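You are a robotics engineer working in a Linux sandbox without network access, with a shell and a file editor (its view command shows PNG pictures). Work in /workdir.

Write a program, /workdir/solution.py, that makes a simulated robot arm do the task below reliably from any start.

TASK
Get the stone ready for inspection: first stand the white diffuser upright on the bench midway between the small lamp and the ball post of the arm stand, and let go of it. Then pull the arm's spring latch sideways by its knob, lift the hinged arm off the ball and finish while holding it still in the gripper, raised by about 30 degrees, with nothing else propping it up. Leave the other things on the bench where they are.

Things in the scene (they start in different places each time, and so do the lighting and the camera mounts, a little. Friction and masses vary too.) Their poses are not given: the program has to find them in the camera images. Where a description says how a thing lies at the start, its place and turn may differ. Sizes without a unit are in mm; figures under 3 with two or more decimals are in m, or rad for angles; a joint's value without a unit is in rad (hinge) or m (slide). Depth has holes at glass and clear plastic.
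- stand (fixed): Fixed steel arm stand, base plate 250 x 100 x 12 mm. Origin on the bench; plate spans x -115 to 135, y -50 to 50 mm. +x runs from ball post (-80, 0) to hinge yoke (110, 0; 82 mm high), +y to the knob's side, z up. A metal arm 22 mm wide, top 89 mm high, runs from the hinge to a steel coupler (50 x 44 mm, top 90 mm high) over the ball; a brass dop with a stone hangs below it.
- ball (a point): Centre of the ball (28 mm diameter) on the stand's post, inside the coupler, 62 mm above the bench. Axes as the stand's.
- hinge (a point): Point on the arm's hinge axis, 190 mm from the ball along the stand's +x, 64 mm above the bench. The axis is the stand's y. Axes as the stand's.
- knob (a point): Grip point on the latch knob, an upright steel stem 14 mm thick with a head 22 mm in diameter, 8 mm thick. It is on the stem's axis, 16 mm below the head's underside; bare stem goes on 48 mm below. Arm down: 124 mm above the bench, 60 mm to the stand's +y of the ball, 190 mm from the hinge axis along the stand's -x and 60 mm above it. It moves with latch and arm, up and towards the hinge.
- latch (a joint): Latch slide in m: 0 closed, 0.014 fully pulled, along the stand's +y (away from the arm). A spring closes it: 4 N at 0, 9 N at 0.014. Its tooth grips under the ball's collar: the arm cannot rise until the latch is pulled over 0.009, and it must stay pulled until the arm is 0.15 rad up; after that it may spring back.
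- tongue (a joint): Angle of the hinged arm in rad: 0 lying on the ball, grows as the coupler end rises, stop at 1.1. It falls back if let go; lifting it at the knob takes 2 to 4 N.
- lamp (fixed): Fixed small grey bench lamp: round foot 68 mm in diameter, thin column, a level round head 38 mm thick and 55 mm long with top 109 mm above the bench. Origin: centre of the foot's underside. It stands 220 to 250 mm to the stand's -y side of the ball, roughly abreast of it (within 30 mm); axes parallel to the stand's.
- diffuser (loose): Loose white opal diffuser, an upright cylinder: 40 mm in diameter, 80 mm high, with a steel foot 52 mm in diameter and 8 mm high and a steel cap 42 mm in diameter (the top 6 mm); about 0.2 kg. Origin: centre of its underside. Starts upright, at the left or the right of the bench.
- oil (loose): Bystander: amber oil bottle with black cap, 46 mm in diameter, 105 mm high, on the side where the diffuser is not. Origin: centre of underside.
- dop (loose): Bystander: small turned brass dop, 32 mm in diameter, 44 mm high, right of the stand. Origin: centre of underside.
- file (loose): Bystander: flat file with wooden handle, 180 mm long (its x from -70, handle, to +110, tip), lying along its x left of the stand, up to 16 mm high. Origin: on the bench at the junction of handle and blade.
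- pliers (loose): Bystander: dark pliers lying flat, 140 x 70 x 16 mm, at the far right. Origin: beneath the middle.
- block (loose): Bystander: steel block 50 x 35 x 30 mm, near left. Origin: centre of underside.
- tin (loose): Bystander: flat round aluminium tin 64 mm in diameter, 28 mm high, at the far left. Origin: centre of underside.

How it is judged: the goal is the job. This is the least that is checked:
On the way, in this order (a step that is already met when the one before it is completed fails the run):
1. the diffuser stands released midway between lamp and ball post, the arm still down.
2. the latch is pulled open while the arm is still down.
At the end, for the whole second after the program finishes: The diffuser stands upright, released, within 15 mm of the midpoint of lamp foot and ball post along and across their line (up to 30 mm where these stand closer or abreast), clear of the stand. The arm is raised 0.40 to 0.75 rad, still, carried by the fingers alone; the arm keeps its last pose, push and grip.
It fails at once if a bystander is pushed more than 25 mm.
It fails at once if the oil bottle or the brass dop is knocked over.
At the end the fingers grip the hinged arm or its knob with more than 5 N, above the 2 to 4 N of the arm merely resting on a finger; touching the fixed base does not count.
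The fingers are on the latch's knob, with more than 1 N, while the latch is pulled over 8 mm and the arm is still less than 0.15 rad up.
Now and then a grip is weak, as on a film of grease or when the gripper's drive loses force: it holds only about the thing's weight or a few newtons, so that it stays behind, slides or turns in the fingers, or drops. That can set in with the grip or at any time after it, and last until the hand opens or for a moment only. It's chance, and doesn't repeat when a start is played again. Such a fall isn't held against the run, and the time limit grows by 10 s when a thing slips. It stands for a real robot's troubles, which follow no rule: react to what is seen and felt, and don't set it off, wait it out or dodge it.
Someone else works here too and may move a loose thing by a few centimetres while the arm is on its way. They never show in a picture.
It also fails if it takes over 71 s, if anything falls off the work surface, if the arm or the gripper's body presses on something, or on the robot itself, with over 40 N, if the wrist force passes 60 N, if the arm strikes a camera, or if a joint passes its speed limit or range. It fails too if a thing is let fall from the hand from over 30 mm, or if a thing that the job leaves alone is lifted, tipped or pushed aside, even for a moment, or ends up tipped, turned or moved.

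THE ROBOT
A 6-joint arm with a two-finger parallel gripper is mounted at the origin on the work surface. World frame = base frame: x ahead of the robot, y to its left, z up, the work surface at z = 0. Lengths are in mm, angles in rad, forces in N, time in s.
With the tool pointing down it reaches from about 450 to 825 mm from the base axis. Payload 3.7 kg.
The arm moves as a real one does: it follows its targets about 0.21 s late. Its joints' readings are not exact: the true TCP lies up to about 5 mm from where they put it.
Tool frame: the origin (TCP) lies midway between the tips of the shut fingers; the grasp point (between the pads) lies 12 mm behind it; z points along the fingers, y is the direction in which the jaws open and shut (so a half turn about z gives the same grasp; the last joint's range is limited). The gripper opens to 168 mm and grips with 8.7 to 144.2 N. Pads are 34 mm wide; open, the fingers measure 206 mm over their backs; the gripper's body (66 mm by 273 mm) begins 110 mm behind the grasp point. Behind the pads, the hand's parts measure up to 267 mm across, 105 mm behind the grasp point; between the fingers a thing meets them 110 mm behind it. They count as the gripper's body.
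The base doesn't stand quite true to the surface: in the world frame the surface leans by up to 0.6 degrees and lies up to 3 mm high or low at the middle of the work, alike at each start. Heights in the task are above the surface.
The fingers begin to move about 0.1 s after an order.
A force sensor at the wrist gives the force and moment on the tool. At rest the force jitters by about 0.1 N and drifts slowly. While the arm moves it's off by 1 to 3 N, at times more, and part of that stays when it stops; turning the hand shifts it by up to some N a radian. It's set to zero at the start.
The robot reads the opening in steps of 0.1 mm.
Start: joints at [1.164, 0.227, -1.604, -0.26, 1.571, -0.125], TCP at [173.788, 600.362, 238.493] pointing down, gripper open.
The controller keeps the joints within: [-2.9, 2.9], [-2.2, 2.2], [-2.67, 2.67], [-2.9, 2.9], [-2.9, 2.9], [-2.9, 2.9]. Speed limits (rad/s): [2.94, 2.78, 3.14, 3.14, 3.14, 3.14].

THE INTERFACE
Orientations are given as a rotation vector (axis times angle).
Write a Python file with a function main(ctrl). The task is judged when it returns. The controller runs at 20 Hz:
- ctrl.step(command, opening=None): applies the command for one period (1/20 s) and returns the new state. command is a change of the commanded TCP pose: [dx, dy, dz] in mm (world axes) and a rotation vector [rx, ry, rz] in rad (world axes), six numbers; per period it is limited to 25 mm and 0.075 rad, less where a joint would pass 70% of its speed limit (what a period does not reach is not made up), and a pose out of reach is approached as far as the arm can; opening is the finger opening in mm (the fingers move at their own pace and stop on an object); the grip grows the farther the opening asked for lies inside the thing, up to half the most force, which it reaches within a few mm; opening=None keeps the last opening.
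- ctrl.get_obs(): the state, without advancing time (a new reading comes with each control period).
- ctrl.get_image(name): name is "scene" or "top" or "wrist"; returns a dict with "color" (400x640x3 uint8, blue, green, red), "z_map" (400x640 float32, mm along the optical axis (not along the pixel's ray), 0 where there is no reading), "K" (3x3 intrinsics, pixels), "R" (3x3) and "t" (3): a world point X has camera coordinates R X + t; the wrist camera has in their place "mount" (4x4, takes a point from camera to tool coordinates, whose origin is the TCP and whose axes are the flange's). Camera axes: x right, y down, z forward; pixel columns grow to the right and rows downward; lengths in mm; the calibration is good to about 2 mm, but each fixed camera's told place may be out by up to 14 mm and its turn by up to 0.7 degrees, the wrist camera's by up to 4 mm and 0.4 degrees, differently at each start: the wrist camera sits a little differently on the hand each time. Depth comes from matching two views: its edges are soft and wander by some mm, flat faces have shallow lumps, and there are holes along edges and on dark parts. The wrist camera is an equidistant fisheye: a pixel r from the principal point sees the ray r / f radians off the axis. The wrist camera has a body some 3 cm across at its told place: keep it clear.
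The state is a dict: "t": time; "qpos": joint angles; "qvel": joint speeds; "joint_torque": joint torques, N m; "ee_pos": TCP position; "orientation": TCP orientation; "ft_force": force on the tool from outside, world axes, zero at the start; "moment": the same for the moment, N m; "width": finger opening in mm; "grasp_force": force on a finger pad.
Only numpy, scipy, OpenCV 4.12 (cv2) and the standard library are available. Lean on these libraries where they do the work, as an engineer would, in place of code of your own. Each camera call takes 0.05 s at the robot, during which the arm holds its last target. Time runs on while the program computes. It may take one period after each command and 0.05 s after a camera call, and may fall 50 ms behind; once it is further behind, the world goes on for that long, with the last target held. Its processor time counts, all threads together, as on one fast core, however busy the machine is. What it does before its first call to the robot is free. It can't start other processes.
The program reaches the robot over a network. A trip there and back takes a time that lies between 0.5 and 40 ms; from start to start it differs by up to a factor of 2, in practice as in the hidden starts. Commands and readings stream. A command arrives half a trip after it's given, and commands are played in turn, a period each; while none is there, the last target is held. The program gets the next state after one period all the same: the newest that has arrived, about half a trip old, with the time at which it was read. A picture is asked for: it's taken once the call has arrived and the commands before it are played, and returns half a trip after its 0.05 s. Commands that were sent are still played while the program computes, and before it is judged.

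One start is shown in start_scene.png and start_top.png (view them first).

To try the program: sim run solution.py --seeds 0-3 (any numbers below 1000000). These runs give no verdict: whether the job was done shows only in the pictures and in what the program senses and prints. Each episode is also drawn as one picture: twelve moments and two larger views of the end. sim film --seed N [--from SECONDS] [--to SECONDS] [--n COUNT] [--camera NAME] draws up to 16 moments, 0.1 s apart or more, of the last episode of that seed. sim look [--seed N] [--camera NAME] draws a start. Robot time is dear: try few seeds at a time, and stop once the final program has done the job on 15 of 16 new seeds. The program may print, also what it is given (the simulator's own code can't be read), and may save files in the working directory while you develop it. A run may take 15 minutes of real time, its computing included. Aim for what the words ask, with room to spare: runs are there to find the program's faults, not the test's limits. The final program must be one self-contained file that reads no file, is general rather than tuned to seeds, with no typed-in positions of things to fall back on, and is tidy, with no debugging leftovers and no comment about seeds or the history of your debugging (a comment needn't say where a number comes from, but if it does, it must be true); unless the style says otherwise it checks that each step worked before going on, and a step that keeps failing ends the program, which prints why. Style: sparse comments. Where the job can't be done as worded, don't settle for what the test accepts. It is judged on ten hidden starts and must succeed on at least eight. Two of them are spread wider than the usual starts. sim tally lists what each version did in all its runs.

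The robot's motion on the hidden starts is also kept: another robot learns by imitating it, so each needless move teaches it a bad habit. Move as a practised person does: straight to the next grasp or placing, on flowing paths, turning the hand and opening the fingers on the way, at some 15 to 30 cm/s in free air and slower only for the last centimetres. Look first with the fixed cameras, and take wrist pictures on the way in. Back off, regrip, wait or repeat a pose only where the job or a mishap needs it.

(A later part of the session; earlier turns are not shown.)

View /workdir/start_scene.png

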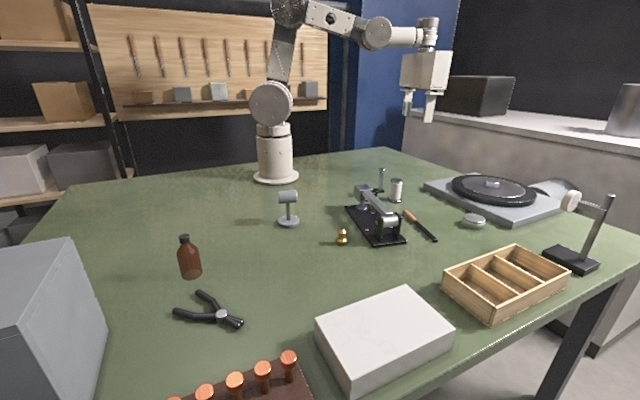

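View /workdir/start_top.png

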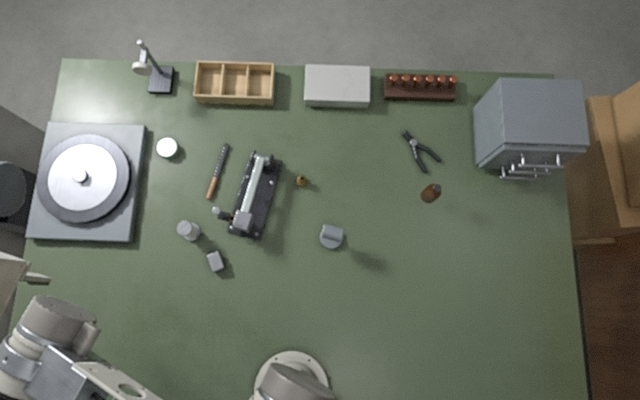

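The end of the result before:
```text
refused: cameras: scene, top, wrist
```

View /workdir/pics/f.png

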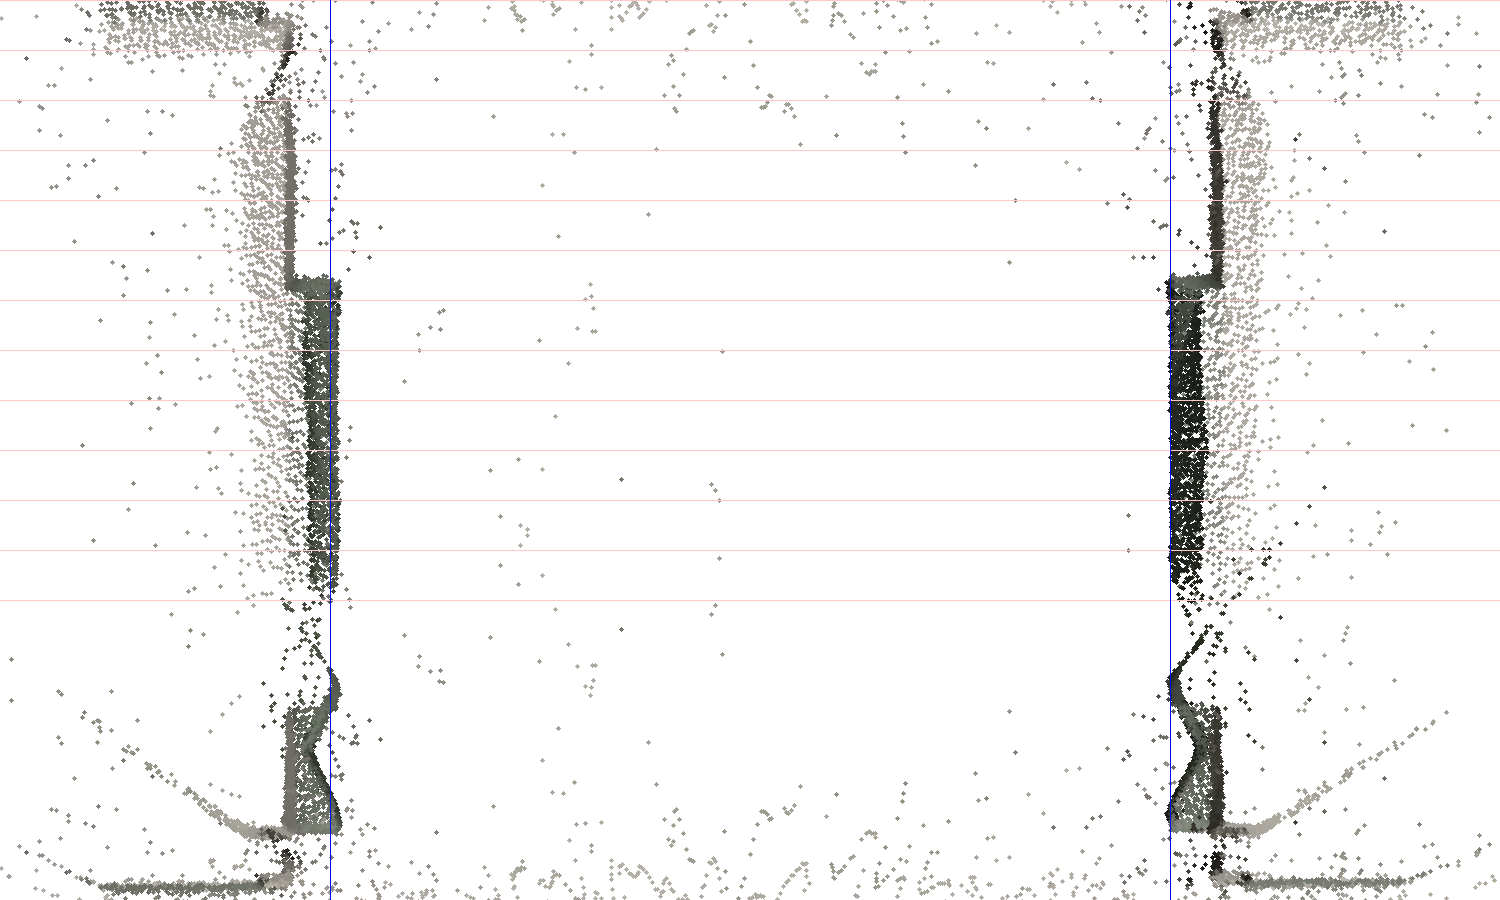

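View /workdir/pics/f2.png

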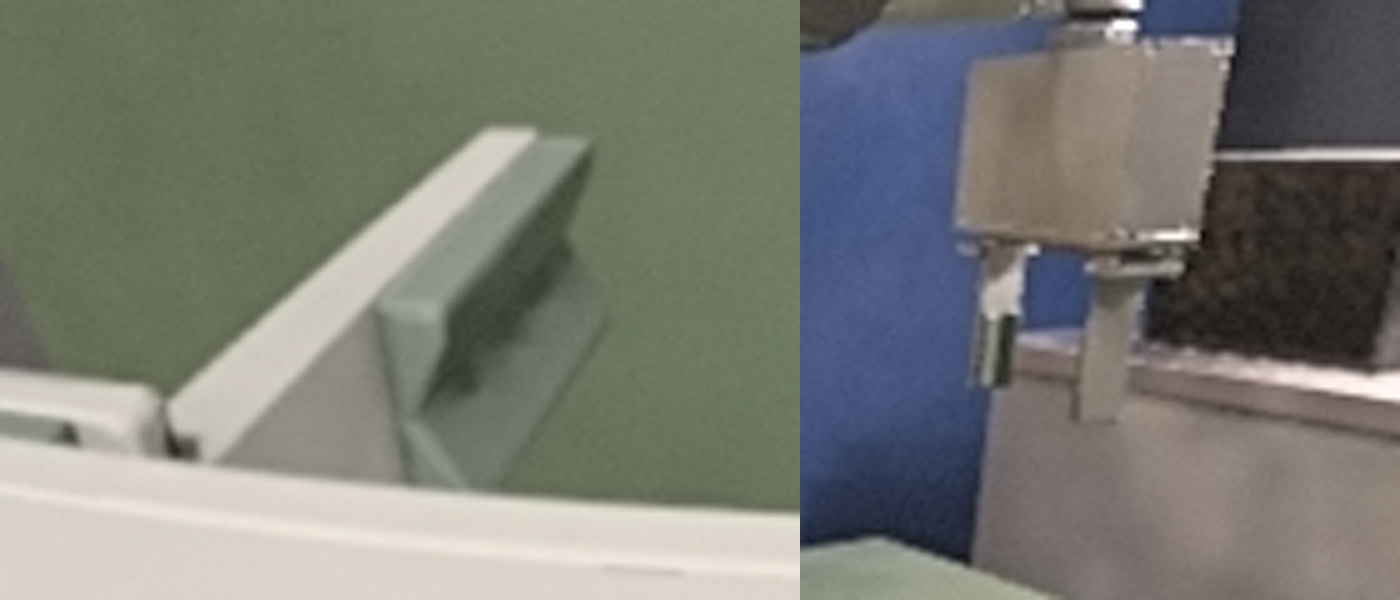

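```bash
cd /workdir; cat > v3.py <<'E'
import pickle,cv2,numpy as np
from scipy import ndimage
D=[pickle.load(open(f'data/s{k}.pkl','rb')) for k in range(8)]
np.set_printoptions(precision=1,suppress=True)
out=[]
for d in D:
    im=d['top']
    z=im['z_map'];K=np.array(im['K']);v,u=np.mgrid[:400,:640]
    P=np.stack([(u-K[0,2])/K[0,0]*z,(v-K[1,2])/K[1,1]*z,z],-1)
    W=((P-im['t'])@np.array(im['R']))[z>0]
    W=W[(W[:,0]>200)&(W[:,0]<1100)&(abs(W[:,1])<750)]
    A=np.c_[W[:,:2],np.ones(len(W))];c=np.array([0,0,np.median(W[:,2])])
    for tol in (20,8,4):
        m=abs(W[:,2]-A@c)<tol;c=np.linalg.lstsq(A[m],W[m,2],rcond=None)[0]
    h=W[:,2]-A@c
    print('plane',c*[1000,1000,1],h[m].std())
    G=np.zeros((225,375));i=((1100-W[:,0])/4).astype(int);j=((750-W[:,1])/4).astype(int)
    np.maximum.at(G,(i,j),h)
    out.append(cv2.resize(cv2.applyColorMap(np.clip(G/200*255,0,255).astype(np.uint8),cv2.COLORMAP_TURBO),None,fx=2,fy=2,interpolation=0))
    L,n=ndimage.label(ndimage.binary_dilation(G>55))
    for k in range(1,n+1):
        m=(L[i,j]==k)&(h>55)
        if m.sum()>15:
            r=cv2.minAreaRect(W[m,:2].astype(np.float32))
            if r[0][0]<850:print('  ',np.array(r[0]),np.array(r[1]),round(r[2]),m.sum(),np.percentile(h[m],[50,90,99]))
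cv2.imwrite('pics/tops.png',np.vstack([np.hstack(out[2*i:2*i+2]) for i in range(2)]))
E
python3 v3.py
```

View /workdir/pics/tops.png

```text
plane [8.3 4.5 4. ] 2.0025754393050845
   [ 741.7 -635. ] [228.1 259.9] 89 8239 [197.4 201.6 204.2]
   [584.6  61.1] [ 96.4 232. ] 71 1028 [ 85.7  92.  146. ]
   [552.9 633.2] [238.2 220.5] 74 1409 [56.6 65.4 74. ]
   [ 541.6 -358.1] [19.5 28.3] 39 57 [101.6 106.1 107.2]
   [459.7 268.8] [45.2 34.2] 63 174 [77.1 82.6 85.7]
   [ 441.9 -156.4] [58.7 43.1] 73 276 [102.7 107.4 110.4]
   [271.2 571.4] [137.9  91.7] 21 1875 [398.6 435.4 455.2]
   [219.7 347.1] [134.7  39.5] 90 1792 [586.2 599.  600.9]
plane [ 1.5 -5.9  4.2] 2.005127806940343
   [ 730.5 -642.2] [215.4 263.3] 90 8760 [197.7 202.1 204.5]
   [564.4 623.6] [249.2 243.4] 79 1496 [56.5 63.2 72.2]
   [516.9 135.6] [113.  234.5] 89 1105 [ 86.8  93.4 146.9]
   [ 416.7 -133.3] [41.7 57.4] 6 286 [104.6 109.9 113. ]
   [423.8 383.4] [31.3 21. ] 84 63 [101.6 105.7 106.8]
   [ 413.2 -459.8] [47.8 40.2] 86 202 [78.1 82.  85.1]
   [254.8 570.3] [ 79.1 106.4] 85 1644 [397.9 440.1 459.6]
   [216.1 352.8] [127.1  32.5] 89 1276 [579.8 598.4 600.8]
plane [ 0.4 12.5 -7.8] 2.005531876537517
   [ 721.7 -628.3] [245.1 260.9] 89 8470 [197.4 201.7 204.2]
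   [595.9  92. ] [240.2  94.2] 11 987 [ 84.7  91.6 145.2]
   [546.  652.6] [246.  208.3] 10 1468 [56.5 65.8 74.6]
   [599.7 380. ] [41.7 39.7] 6 173 [76.4 81.2 83.6]
   [ 569.  -188.3] [38.7 65.8] 15 231 [102.5 109.2 112.3]
   [ 471.3 -350.5] [17.2 26.9] 9 52 [100.6 104.1 109. ]
   [253.5 599.3] [89.5 90.4] 75 1442 [395.6 430.5 446.4]
   [211.4 372.7] [22.7 84.5] 0 761 [573.8 597.8 599.8]
plane [0.5 4.  5.3] 1.9826691886730294
   [ 728.2 -638.7] [225.3 251. ] 89 8906 [196.9 201.2 203.7]
   [613.2 145.5] [ 94.1 231.4] 70 1158 [ 85.4  91.7 145.6]
   [572.5 616.7] [234.7 253.4] 86 1482 [56.4 64.  73.4]
   [ 501.  -355.4] [36.9 49.9] 42 206 [77.7 81.4 84. ]
   [499.7 332.4] [38.8 20.4] 53 58 [ 99.6 104.9 108.1]
   [475.  -63.3] [58.1 39.2] 70 271 [103.9 109.3 111.5]
   [275.2 581.8] [80.1 89.3] 74 787 [364.3 396.  409.7]
   [221.9 339.1] [136.3  43.9] 90 2178 [585.3 597.5 599.4]
plane [ 2.5  2.4 -7.3] 1.9986215231326283
   [ 727.9 -638.7] [223.3 268.4] 89 8460 [196.8 201.2 203.6]
   [578.9  -7.1] [ 96.3 238.8] 81 1017 [ 85.4  92.1 145.6]
   [556.3 623.6] [246.7 249.7] 3 1483 [56.3 64.  72.3]
   [ 561.7 -380.9] [39.2 50.2] 56 198 [77.3 81.3 83.9]
   [529.5 376.5] [40.3 20.8] 56 63 [ 99.5 104.1 107.6]
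   [ 425.5 -253.6] [60.8 36. ] 86 256 [103.3 109.1 111.8]
   [256.6 573.6] [ 66.6 108.7] 77 1752 [396.9 432.1 451.1]
   [215.6 349.1] [119.7  33.9] 85 1446 [581.7 597.1 598.9]
plane [ -0.5   3.  -12.7] 2.0113135091108965
   [842.7 -45.7] [21.1 45.6] 45 18 [56.  56.9 58. ]
   [ 718.8 -637.7] [265.7 223.6] 0 8520 [197.6 201.7 204.3]
   [615.2  81.1] [ 99.4 232.1] 72 1025 [ 85.2  92.3 144.5]
   [559.8 621. ] [254.8 233.8] 23 1392 [56.4 65.5 74.3]
   [ 506.4 -387.3] [20.6 38.8] 33 62 [100.2 106.2 109.9]
   [ 468.2 -151.7] [56.5 45.3] 75 275 [102.2 108.2 110. ]
   [452.3 302.2] [49.1 33.7] 51 162 [77.3 81.8 84.8]
   [254.7 583.6] [ 77.7 103.7] 74 1358 [391.  428.3 447.5]
   [213.8 364. ] [113.1  27.5] 90 990 [578.1 598.4 600.6]
plane [ 5.1 -6.8 -1.5] 1.989214716013518
   [ 737.5 -637.6] [274.4 224.6] 0 8878 [197.7 201.9 204.5]
   [555.2 625.2] [229.2 245.9] 5 1533 [56.5 61.7 73.7]
   [533.9   6.7] [104.4 235.5] 84 1057 [ 85.   91.2 146.9]
   [518.9 358.2] [26.3 20. ] 54 51 [ 99.9 105.2 107.6]
   [ 455.8 -248.8] [62.9 41.7] 87 288 [103.2 109.2 111.5]
   [ 356.8 -313.7] [35.3 41. ] 2 187 [77.9 81.8 84.4]
   [244.3 605.2] [ 93.7 169.1] 5 846 [364.3 398.2 413.4]
   [211.8 358.6] [93.3 23.6] 90 966 [569.6 597.1 600. ]
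plane [11.9  0.8 -7.6] 1.9885635681560843
   [ 734.2 -637.6] [225.2 264.2] 90 9022 [197.6 201.7 204.3]
   [585.1  39.5] [107.2 233.9] 79 1062 [ 85.7  92.4 148. ]
   [555.3 632.1] [251.6 230.2] 15 1529 [56.5 62.  72.4]
   [ 549.8 -280.5] [37.7 43.2] 52 172 [76.  79.7 82.7]
   [463.1 392.4] [20.  38.9] 1 60 [100.9 106.6 108.3]
   [ 442.  -192.9] [57.4 38.6] 77 254 [104.  109.  112.1]
   [250.9 576.4] [89.1 97.1] 83 1083 [382.1 419.5 434.9]
   [210.1 356.5] [98.1 22. ] 83 786 [570.1 597.9 600.4]
```

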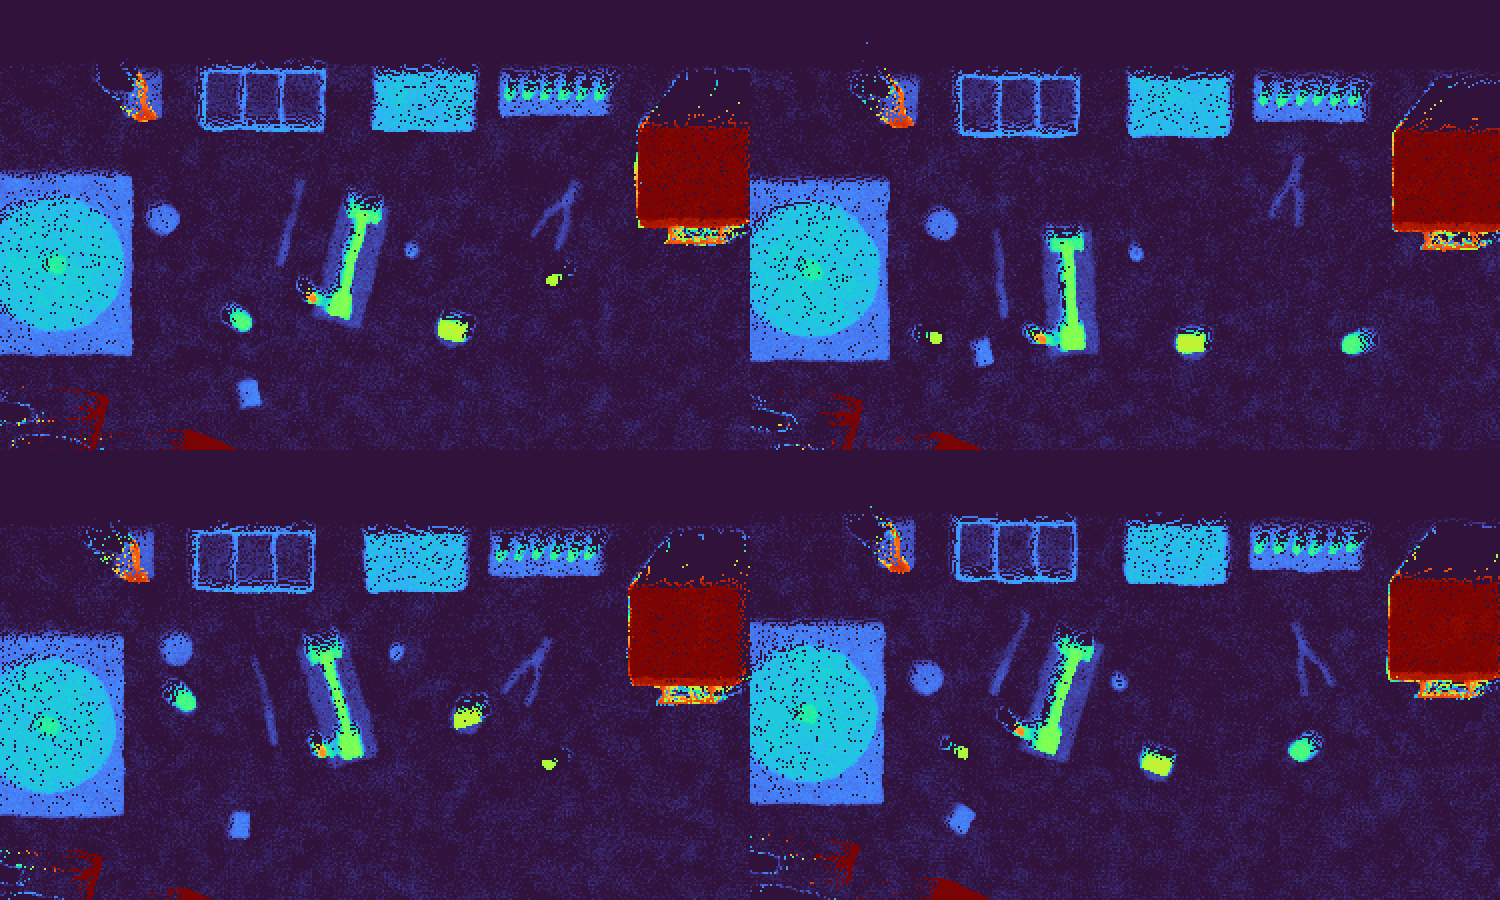

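```bash
cd /workdir; cat > probe.py <<'E'
import pickle, numpy as np
from scipy.spatial.transform import Rotation as Ro
def main(ctrl):
    o=ctrl.get_obs(); log=[]; ims=[]
    st=dict(p=o['ee_pos'].copy(),R=Ro.from_rotvec(o['orientation']),o=o)
    def rot(yaw,tilt=0,roll=0): return Ro.from_euler('ZYX',[yaw,tilt,np.pi+roll])
    def snap(tag):
        a=st['o']; im=ctrl.get_image('wrist'); b=ctrl.get_obs(); ims.append((tag,a,b,im,len(log)))
    def go(p,R,T,op=None,shots=(),hold=0):
        n=int(T*20);p0=st['p'].copy();R0=st['R'];rv=(R*R0.inv()).as_rotvec();s0=0
        for i in range(1,n+1+hold):
            s=(1-np.cos(np.pi*min(i/n,1)))/2
            st['o']=ctrl.step(np.r_[(np.array(p)-p0)*(s-s0),rv*(s-s0)],op);s0=s
            log.append((p0+(np.array(p)-p0)*s,st['o']))
            if i in shots: snap('mv')
        st['p']=np.array(p,float);st['R']=R
    top=ctrl.get_image('top')
    go([450,300,230],rot(.3),2.5,80,hold=15);snap('st')
    go([450,-300,230],rot(0),3.5,shots=(15,25,35,45),hold=15);snap('st')
    go([413,-460,150],rot(-.5),2,hold=15);snap('st')
    go([440,190,210],rot(0),4,50,shots=(40,60),hold=15);snap('st')
    go([440,190,170],rot(0),1,hold=15);snap('st')
    go([420,10,170],rot(0),1.5,30,hold=15);snap('st')
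    go([420,0,60],rot(0),1.5,30,hold=15);snap('st')
    go([420,0,230],rot(0),1.5,30)
    go([600,100,260],rot(0,.52),2.5,0,hold=15);snap('st')
    go([600,0,280],rot(0.6,-.5,.4),2.5,168,hold=15)
    go([450,0,230],rot(0),2.5)
    go([340,0,230],rot(0),2.5,hold=15)
    pickle.dump((log,ims,top),open('data/probe.pkl','wb'))
E
sim run probe.py --seeds 3; ls pics
```

```text
seed 3: ran (37.35 s)
  peaks (forces smoothed over 0.04 s; joint_speed as a share of its limit): {'wrist_N': 2.08, 'joint_speed': 0.37}; upsets: ['diffuser was moved 25 mm at 6.8 s']
seed 3 drawn, picture: /workdir/pics/film_9_3.png
1 run
d.png
f.png
f2.png
film_9_3.png
tops.png
w.png
```

```bash
cd /workdir; cat > v4.py <<'E'
import pickle,cv2,numpy as np
from scipy.optimize import least_squares
from scipy.spatial.transform import Rotation as Ro
np.set_printoptions(precision=3,suppress=True,linewidth=160)
log,ims,top=pickle.load(open('data/probe.pkl','rb'))
Q=np.array([o['qpos'] for _,o in log]);P=np.array([o['ee_pos'] for _,o in log]);C=np.array([c for c,_ in log]);R=Ro.from_rotvec([o['orientation'] for _,o in log])
t=np.array([o['t'] for _,o in log])
for i in range(0,len(log),20): print(round(t[i],3),C[i],P[i]-C[i],Q[i],log[i][1]['ft_force'],log[i][1]['width'])
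print(C[-1],P[-1],Q[-1])
for tag,a,b,im,n in ims: print(tag,n,a['t'],b['t'],log[n][1]['t'],log[n+1][1]['t'],a['ee_pos'],b['ee_pos'],im.keys())
def fk(x,Q,R):
    h,a2,a3,d4,d5,L,r0,e=x
    q1,q2,q3,q4=Q[:,:4].T
    A=q2;B=q2-q3;Cc=B+q4
    r=r0+a2*np.sin(A)+a3*np.sin(B)+d5*np.sin(Cc)+e*np.cos(B);z=h+a2*np.cos(A)+a3*np.cos(B)+d5*np.cos(Cc)-e*np.sin(B)
    return np.c_[r*np.cos(q1)-d4*np.sin(q1),r*np.sin(q1)+d4*np.cos(q1),z]+L*R.as_matrix()[:,:,2]
s=least_squares(lambda x:(fk(x,Q,R)-P).ravel(),[300,400,400,78,100,350,0,0]);print(s.x,abs(s.fun).max())
cv2.imwrite('pics/w.png',np.vstack([np.hstack([ims[j][3]['color'] for j in r]) for r in ((0,2,5),(6,8,9),(10,11,12))]))
E
python3 v4.py
```

View /workdir/pics/w.png

View /workdir/pics/film_9_3.png

```text
0.108 [173.977 599.876 237.962] [-0.269  0.304  0.02 ] [ 1.164  0.227 -1.604 -0.26   1.571 -0.125] [ 0.051  0.025 -0.043] 168.046
1.108 [277.496 487.411 234.976] [-33.331  37.257   1.937] [ 1.     0.092 -1.767 -0.289  1.571 -0.039] [ 0.621  0.16  -0.86 ] 80.008
2.108 [428.494 323.364 230.62 ] [-24.241  27.04    2.236] [ 0.568 -0.037 -1.914 -0.309  1.571  0.103] [-0.606  0.163  0.603] 80.008
3.108 [450. 300. 230.] [-0.193  0.568  0.581] [ 0.445 -0.015 -1.899 -0.315  1.571  0.144] [-0.034 -0.218 -0.347] 80.008
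4.25 [450.    225.921 230.   ] [ 0.49  23.497  0.869] [ 0.354 -0.096 -1.975 -0.31   1.57   0.08 ] [ 0.259 -1.755 -0.482] 80.008
5.392 [450.    -13.459 230.   ] [ 0.949 38.794  1.104] [-0.117 -0.305 -2.139 -0.266  1.57  -0.279] [ 0.417 -2.435  0.554] 80.008
6.458 [ 450.    -242.705  230.   ] [-1.089 40.107  0.056] [-0.583 -0.165 -2.035 -0.298  1.57  -0.63 ] [ 0.409 -1.255 -0.226] 80.008
7.458 [ 450. -300.  230.] [0.218 1.009 0.699] [-0.731 -0.017 -1.901 -0.314  1.572 -0.732] [-0.234 -0.377 -0.276] 80.008
8.525 [ 443.515 -328.044  215.978] [ 3.999 16.5    8.792] [-0.752  0.003 -1.9   -0.334  1.572 -0.716] [ 0.523 -0.09  -0.115] 80.008
9.525 [ 417.432 -440.832  159.584] [ 5.157 21.565 11.037] [-0.913  0.217 -1.841 -0.488  1.572 -0.54 ] [-0.223 -1.141  0.48 ] 80.008
10.525 [ 413. -460.  150.] [0.299 0.333 0.844] [-0.965  0.308 -1.792 -0.531  1.571 -0.466] [-0.252 -0.425 -0.251] 80.008
11.6 [ 415.578 -397.931  155.729] [ -0.993 -27.247  -1.887] [-0.93   0.238 -1.874 -0.542  1.571 -0.456] [ 0.057 -0.975 -0.39 ] 49.931999999999995
12.6 [ 424.388 -185.841  175.307] [ -1.087 -53.464  -3.318] [-0.676 -0.109 -2.185 -0.509  1.571 -0.345] [-0.119 -0.781 -0.118] 49.931999999999995
13.667 [434.435  56.03  197.634] [ -1.562 -47.586  -3.793] [-0.162 -0.329 -2.276 -0.379  1.571 -0.023] [-0.38  -1.079 -0.319] 49.931999999999995
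14.742 [439.834 185.999 209.631] [ -0.605 -14.192  -0.892] [ 0.207 -0.211 -2.143 -0.362  1.571  0.221] [-0.532  0.922  0.122] 49.931999999999995
15.808 [440.    190.    209.754] [0.099 0.129 0.775] [ 0.245 -0.187 -2.118 -0.361  1.57   0.245] [ 0.147 -0.463 -0.16 ] 49.931999999999995
16.808 [440. 190. 170.] [-0.112  0.114  3.693] [ 0.245 -0.133 -2.196 -0.493  1.57   0.245] [-0.152 -0.271 -0.995] 49.931999999999995
17.875 [438.09  172.812 170.   ] [ 1.248 15.141 -0.316] [ 0.241 -0.13  -2.208 -0.507  1.57   0.239] [-0.302  0.949 -0.473] 31.974000000000004
18.875 [420.865  17.781 170.   ] [ 3.58  24.791  1.334] [-0.084 -0.317 -2.344 -0.46   1.57  -0.081] [-0.211 -0.234 -0.402] 29.93
19.95 [420.      9.973 169.699] [0.083 0.293 0.809] [-0.162 -0.338 -2.359 -0.451  1.571 -0.162] [ 0.138 -0.311 -0.12 ] 29.93
20.95 [420.      2.061  82.672] [ 0.145  2.242 23.121] [-0.177 -0.173 -2.486 -0.742  1.571 -0.176] [ 0.731 -0.404  0.397] 29.93
21.95 [420.   0.  60.] [0.361 0.188 1.003] [-0.186  0.001 -2.548 -0.981  1.571 -0.186] [-0.031 -0.328  0.021] 29.93
23.017 [420.      0.    153.885] [  0.322   0.127 -37.29 ] [-0.186 -0.207 -2.467 -0.69   1.571 -0.186] [ 0.919 -0.248 -1.003] 29.93
24.017 [426.32    3.511 231.053] [-5.201 -3.095 -0.7  ] [-0.185 -0.411 -2.206 -0.224  1.571 -0.185] [ 0.005 -0.316 -0.034] 8.030000000000001
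25.017 [515.651  53.14  245.942] [-24.2   -13.222  -3.655] [-0.069  0.012 -1.706  0.058  1.557 -0.068] [0.162 0.232 0.407] 0.438
26.017 [597.172  98.429 259.529] [-8.963 -5.418 -2.414] [ 0.021  0.7   -0.636  0.72   1.579  0.018] [ 0.586  0.582 -0.864] 0.438
27.083 [600.     99.901 260.02 ] [0.055 0.432 0.89 ] [ 0.03   0.871 -0.316  0.902  1.585  0.026] [ 0.059 -0.512 -0.339] 0.438
28.083 [600.     62.434 267.513] [ 0.741 13.46  -1.19 ] [-0.052  0.469 -1.018  0.404  1.664 -0.245] [ 0.918 -0.423 -0.363] 139.284
29.083 [600.      7.784 278.443] [-0.286  9.581 -0.899] [-0.348  0.115 -1.65  -0.089  2.044 -0.952] [ 0.031 -0.851 -0.039] 168.046
30.083 [600.   0. 280.] [0.135 0.498 0.806] [-0.446  0.098 -1.709 -0.095  2.187 -1.194] [ 0.156  0.056 -0.079] 168.046
31.083 [565.187   0.    268.396] [14.98   0.171  5.544] [-0.427  0.016 -1.819 -0.185  2.116 -1.054] [ 0.804 -0.731  0.051] 168.046
32.083 [477.193   0.    239.064] [17.978  0.556  7.143] [-0.279 -0.243 -2.096 -0.327  1.759 -0.479] [-0.126 -0.842 -0.354] 168.046
33.083 [446.138   0.    230.   ] [3.561 0.092 0.439] [-0.175 -0.311 -2.144 -0.264  1.572 -0.176] [ 0.312 -0.18   0.127] 168.046
34.083 [391.547   0.    230.   ] [14.789  0.165  0.702] [-0.193 -0.469 -2.238 -0.2    1.571 -0.193] [ 0.906 -0.648 -0.143] 168.046
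35.083 [341.728   0.    230.   ] [6.236 0.144 0.674] [-0.226 -0.704 -2.339 -0.066  1.571 -0.226] [-0.495 -0.31  -0.16 ] 168.046
[340.   0. 230.] [340.079   0.18  230.489] [-0.231 -0.737 -2.35  -0.043  1.571 -0.231]
st 65 3.3083 3.3833 3.4333 3.4833 [449.989 300.321 230.532] [450.02  300.28  230.528] dict_keys(['color', 'z_map', 'K', 'mount'])
mv 80 4.1333 4.2 4.25 4.3 [450.449 265.118 230.827] [450.43  256.338 230.797] dict_keys(['color', 'z_map', 'K', 'mount'])
mv 90 4.7 4.7667 4.8167 4.8667 [450.485 179.133 230.585] [450.598 164.577 230.724] dict_keys(['color', 'z_map', 'K', 'mount'])
mv 100 5.2667 5.3417 5.3917 5.4417 [450.889  57.73  230.979] [450.97   37.95  231.077] dict_keys(['color', 'z_map', 'K', 'mount'])
mv 110 5.8417 5.9083 5.9583 6.0083 [449.604 -74.8   230.347] [449.555 -91.851 230.322] dict_keys(['color', 'z_map', 'K', 'mount'])
st 150 7.9083 7.975 8.025 8.075 [ 450.132 -299.711  230.564] [ 450.117 -299.741  230.551] dict_keys(['color', 'z_map', 'K', 'mount'])
st 205 10.725 10.8 10.85 10.9 [ 413.161 -459.75   150.602] [ 413.125 -459.779  150.575] dict_keys(['color', 'z_map', 'K', 'mount'])
mv 245 12.8 12.8667 12.9167 12.9667 [ 425.516 -190.065  176.629] [ 426.264 -173.287  178.198] dict_keys(['color', 'z_map', 'K', 'mount'])
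mv 265 13.8667 13.9417 13.9917 14.0417 [434.685  52.148 198.507] [435.185  67.421 199.831] dict_keys(['color', 'z_map', 'K', 'mount'])
st 300 15.6917 15.7583 15.8083 15.8583 [440.112 190.086 210.539] [440.101 190.114 210.53 ] dict_keys(['color', 'z_map', 'K', 'mount'])
st 335 17.5083 17.575 17.625 17.675 [440.127 190.174 170.598] [440.117 190.172 170.574] dict_keys(['color', 'z_map', 'K', 'mount'])
st 380 19.825 19.9 19.95 20.0 [420.079  10.353 170.494] [420.082  10.292 170.501] dict_keys(['color', 'z_map', 'K', 'mount'])
st 425 22.15 22.2167 22.2667 22.3167 [420.167   0.188  60.657] [420.144   0.167  60.616] dict_keys(['color', 'z_map', 'K', 'mount'])
st 520 26.9667 27.0333 27.0833 27.1333 [600.024 100.321 260.842] [600.044 100.329 260.887] dict_keys(['color', 'z_map', 'K', 'mount'])
[309.58 334.6  325.74  78.   230.16 313.39  -0.     0.  ] 5.709321904134868e-13
```

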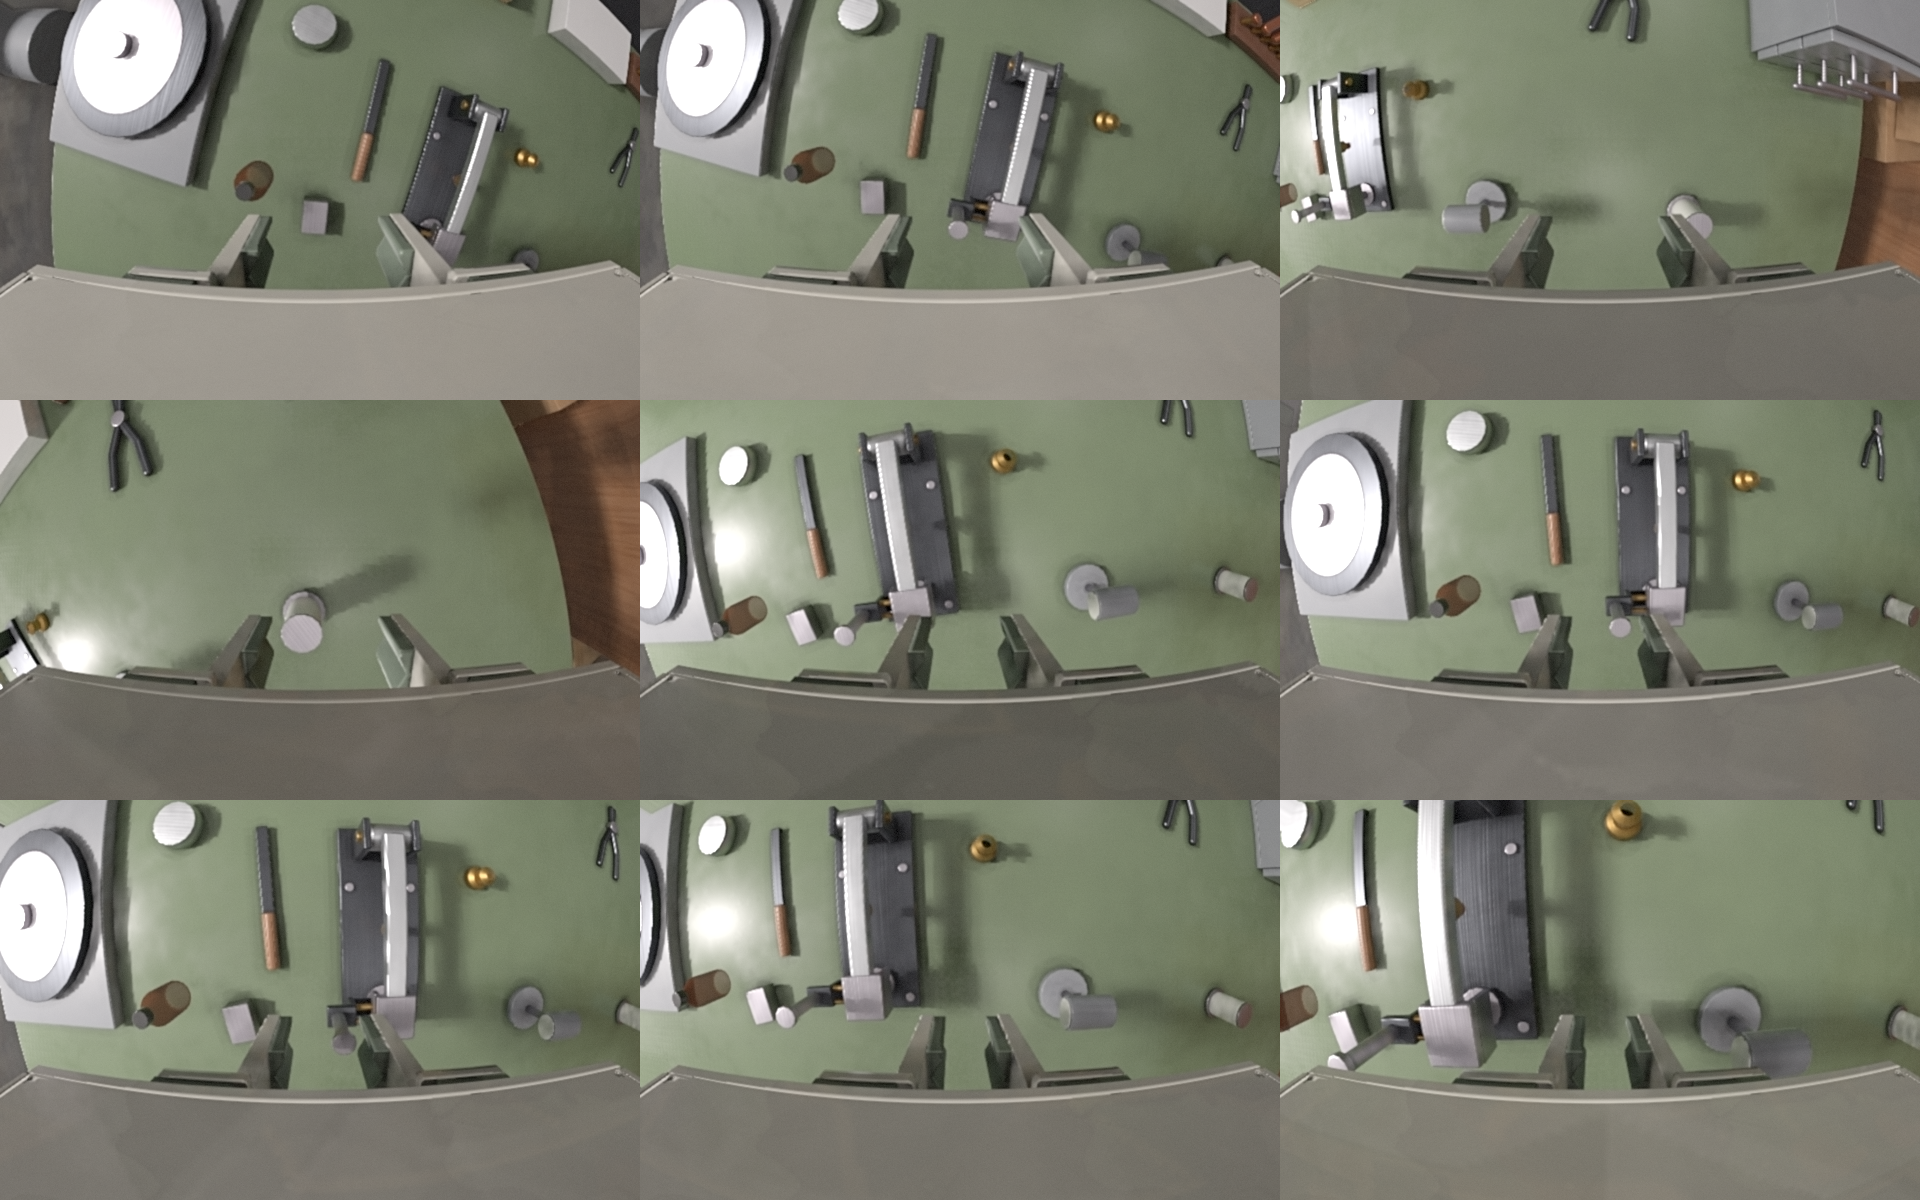

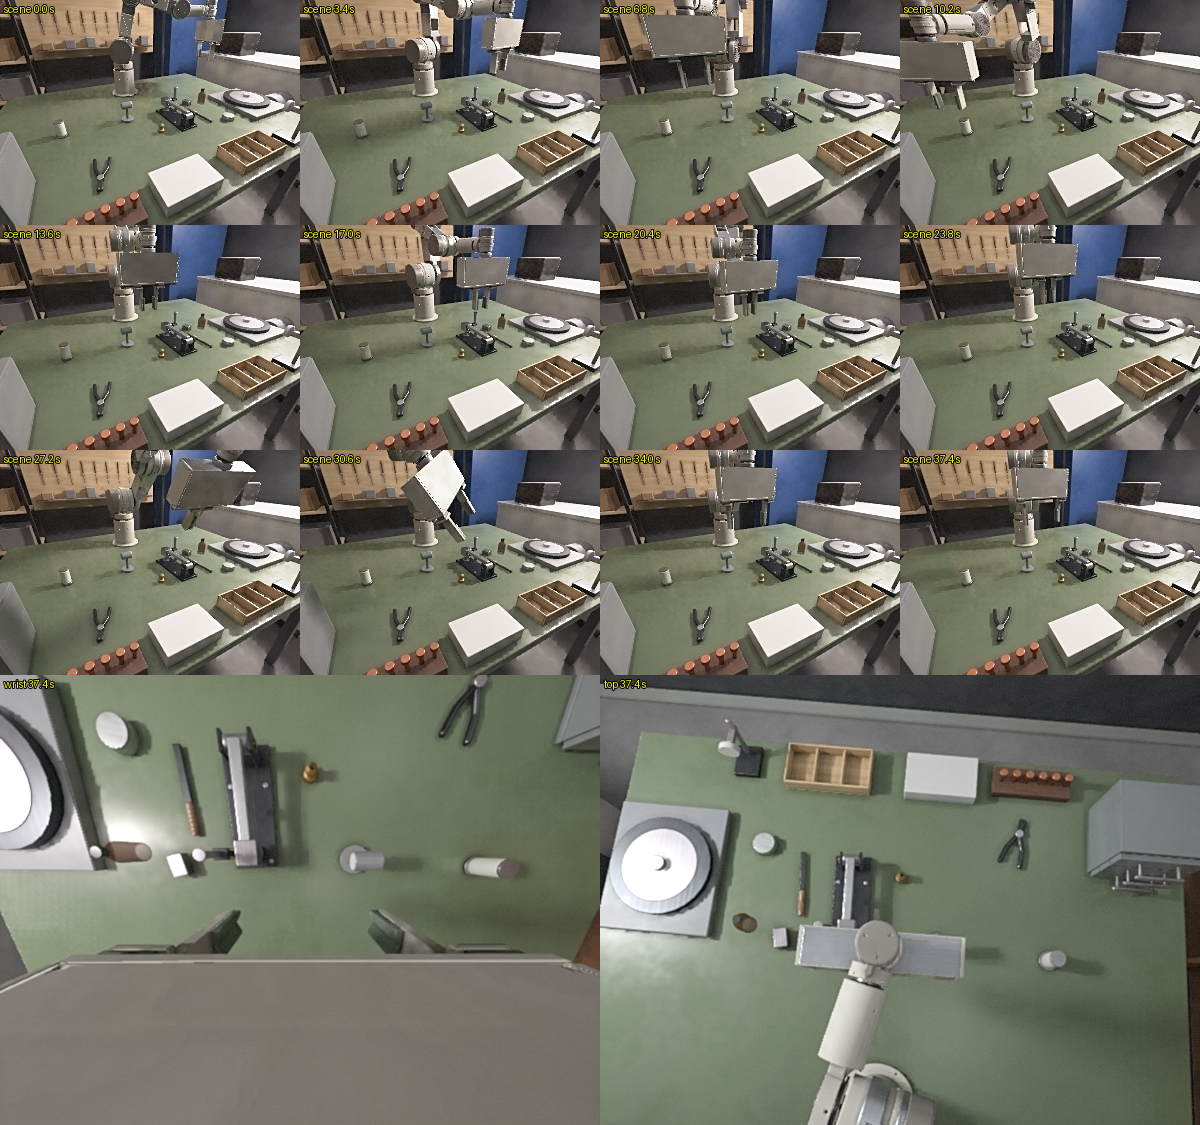

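```bash
cd /workdir; cat > v5.py <<'E'
import pickle,cv2,numpy as np
from scipy.spatial.transform import Rotation as Ro
np.set_printoptions(precision=2,suppress=True,linewidth=160)
D=[pickle.load(open(f'data/s{k}.pkl','rb')) for k in range(8)]
log,ims,top=pickle.load(open('data/probe.pkl','rb'))
def tool(im):
    z=im['z_map'];K=np.array(im['K']);v,u=np.mgrid[:400,:640]
    a=(u-K[0,2])/K[0,0];b=(v-K[1,2])/K[1,1];r=np.hypot(a,b);s=np.tan(r)/r
    P=np.stack([a*s*z,b*s*z,z],-1);M=np.array(im['mount']);return (P@M[:3,:3].T+M[:3,3])[z>0]
def cal(im,w):
    T=tool(im);x,y,z=T.T;o=[]
    for s in (1,-1):
        yy=s*y-w/2
        f=(z>-55)&(z<-10)&(yy>4)&(yy<12)&(x>5)&(x<30)
        i=(z>-95)&(z<-72)&(yy>2)&(yy<16)&(x>-8)&(x<10)
        g=(z>-55)&(z<-15)&(yy>-5)&(yy<12)&(x>-10)&(x<10)
        t=(z>-72)&(z<-55)&(yy>2)&(yy<6)&(x>8)&(x<14)
        o+=[np.median(x[f]),np.median(yy[i]),np.median(z[t])]
    return np.array(o)
A=np.array([cal(d['wrist'],168.05) for d in D]);print(A,A.mean(0))
for tag,a,b,im,n in ims: print(b['width'],cal(im,b['width']))
img=np.full((900,1500,3),255,np.uint8)
for k,d in enumerate(D[:6]):
    T=tool(d['wrist']);m=(T[:,2]>-62)&(T[:,2]<-10)&(abs(T[:,0])<30)&(T[:,1]>70)&(T[:,1]<110)
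    for p in T[m]: cv2.circle(img,(int(60+(k%3)*500+(p[1]-84)*10),int(220+450*(k//3)+p[0]*10)),1,(0,0,0),-1)
    cv2.drawMarker(img,(60+(k%3)*500,220+450*(k//3)),(0,0,255))
cv2.imwrite('pics/f.png',img)
out=[]
for j in (2,6,8,10,11,12):
    tag,a,b,im,n=ims[j];W=Ro.from_rotvec(b['orientation']).apply(tool(im))+b['ee_pos']
    c=np.array([413,-460]) if j==6 else np.array([500,40])
    G=np.zeros((500,600));i=(250-(W[:,0]-c[0])*1.3).astype(int);jj=(300-(W[:,1]-c[1])*1.3).astype(int);m=(i>=0)&(i<500)&(jj>=0)&(jj<600)&(W[:,2]<160)
    np.maximum.at(G,(i[m],jj[m]),W[m,2]+10)
    out.append(cv2.applyColorMap(np.clip(G/170*255,0,255).astype(np.uint8),cv2.COLORMAP_TURBO))
cv2.imwrite('pics/d.png',np.vstack([np.hstack(out[:3]),np.hstack(out[3:])]))
E
python3 v5.py 2>&1 | grep -v -i warn
```

View /workdir/pics/f.png

View /workdir/pics/d.png

```text
[[ 11.55   9.28 -62.31  12.19   7.84 -62.54]
 [ 14.62   9.28 -64.58  14.52   8.72 -65.27]
 [ 13.91   6.13 -64.55  12.7   10.9  -64.02]
 [ 12.58  10.28 -63.79  12.4    7.25 -64.56]
 [ 16.61  10.17 -60.97  17.49   7.97 -61.15]
 [ 15.78   8.33 -60.47  15.15   8.69 -60.88]
 [ 14.41  10.   -66.53  14.61   7.18 -66.82]
 [ 14.8    7.98 -64.6   13.76   9.61 -64.1 ]] [ 14.28   8.93 -63.48  14.1    8.52 -63.67]
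80.008 [ 14.55   9.43 -64.73  14.6    8.56 -65.13]
80.008 [ 14.71   9.31 -64.73  14.5    8.49 -65.14]
80.008 [ 14.7    9.3  -64.83  14.64   8.48 -64.97]
80.008 [ 14.63   9.22 -64.76  14.55   8.55 -65.06]
80.008 [ 14.57   9.2  -64.87  14.59   8.33 -65.06]
80.008 [ 14.75   9.14 -64.71  14.51   8.54 -64.93]
80.008 [ 14.43   9.22 -64.84  14.58   8.51 -65.12]
49.931999999999995 [ 14.45   9.13 -64.63  14.38   8.7  -64.75]
49.931999999999995 [ 14.5    9.11 -64.75  14.37   8.66 -64.94]
49.931999999999995 [ 14.62   8.94 -64.82  14.37   8.64 -64.94]
49.931999999999995 [ 14.54   9.13 -64.76  14.41   8.73 -64.92]
29.93 [ 14.61   8.9  -64.81  14.54   8.52 -65.05]
29.93 [ 14.53   8.97 -64.83  14.55   8.68 -64.93]
0.438 [ 14.46   8.87 -64.94  14.61   7.68 -65.  ]
```

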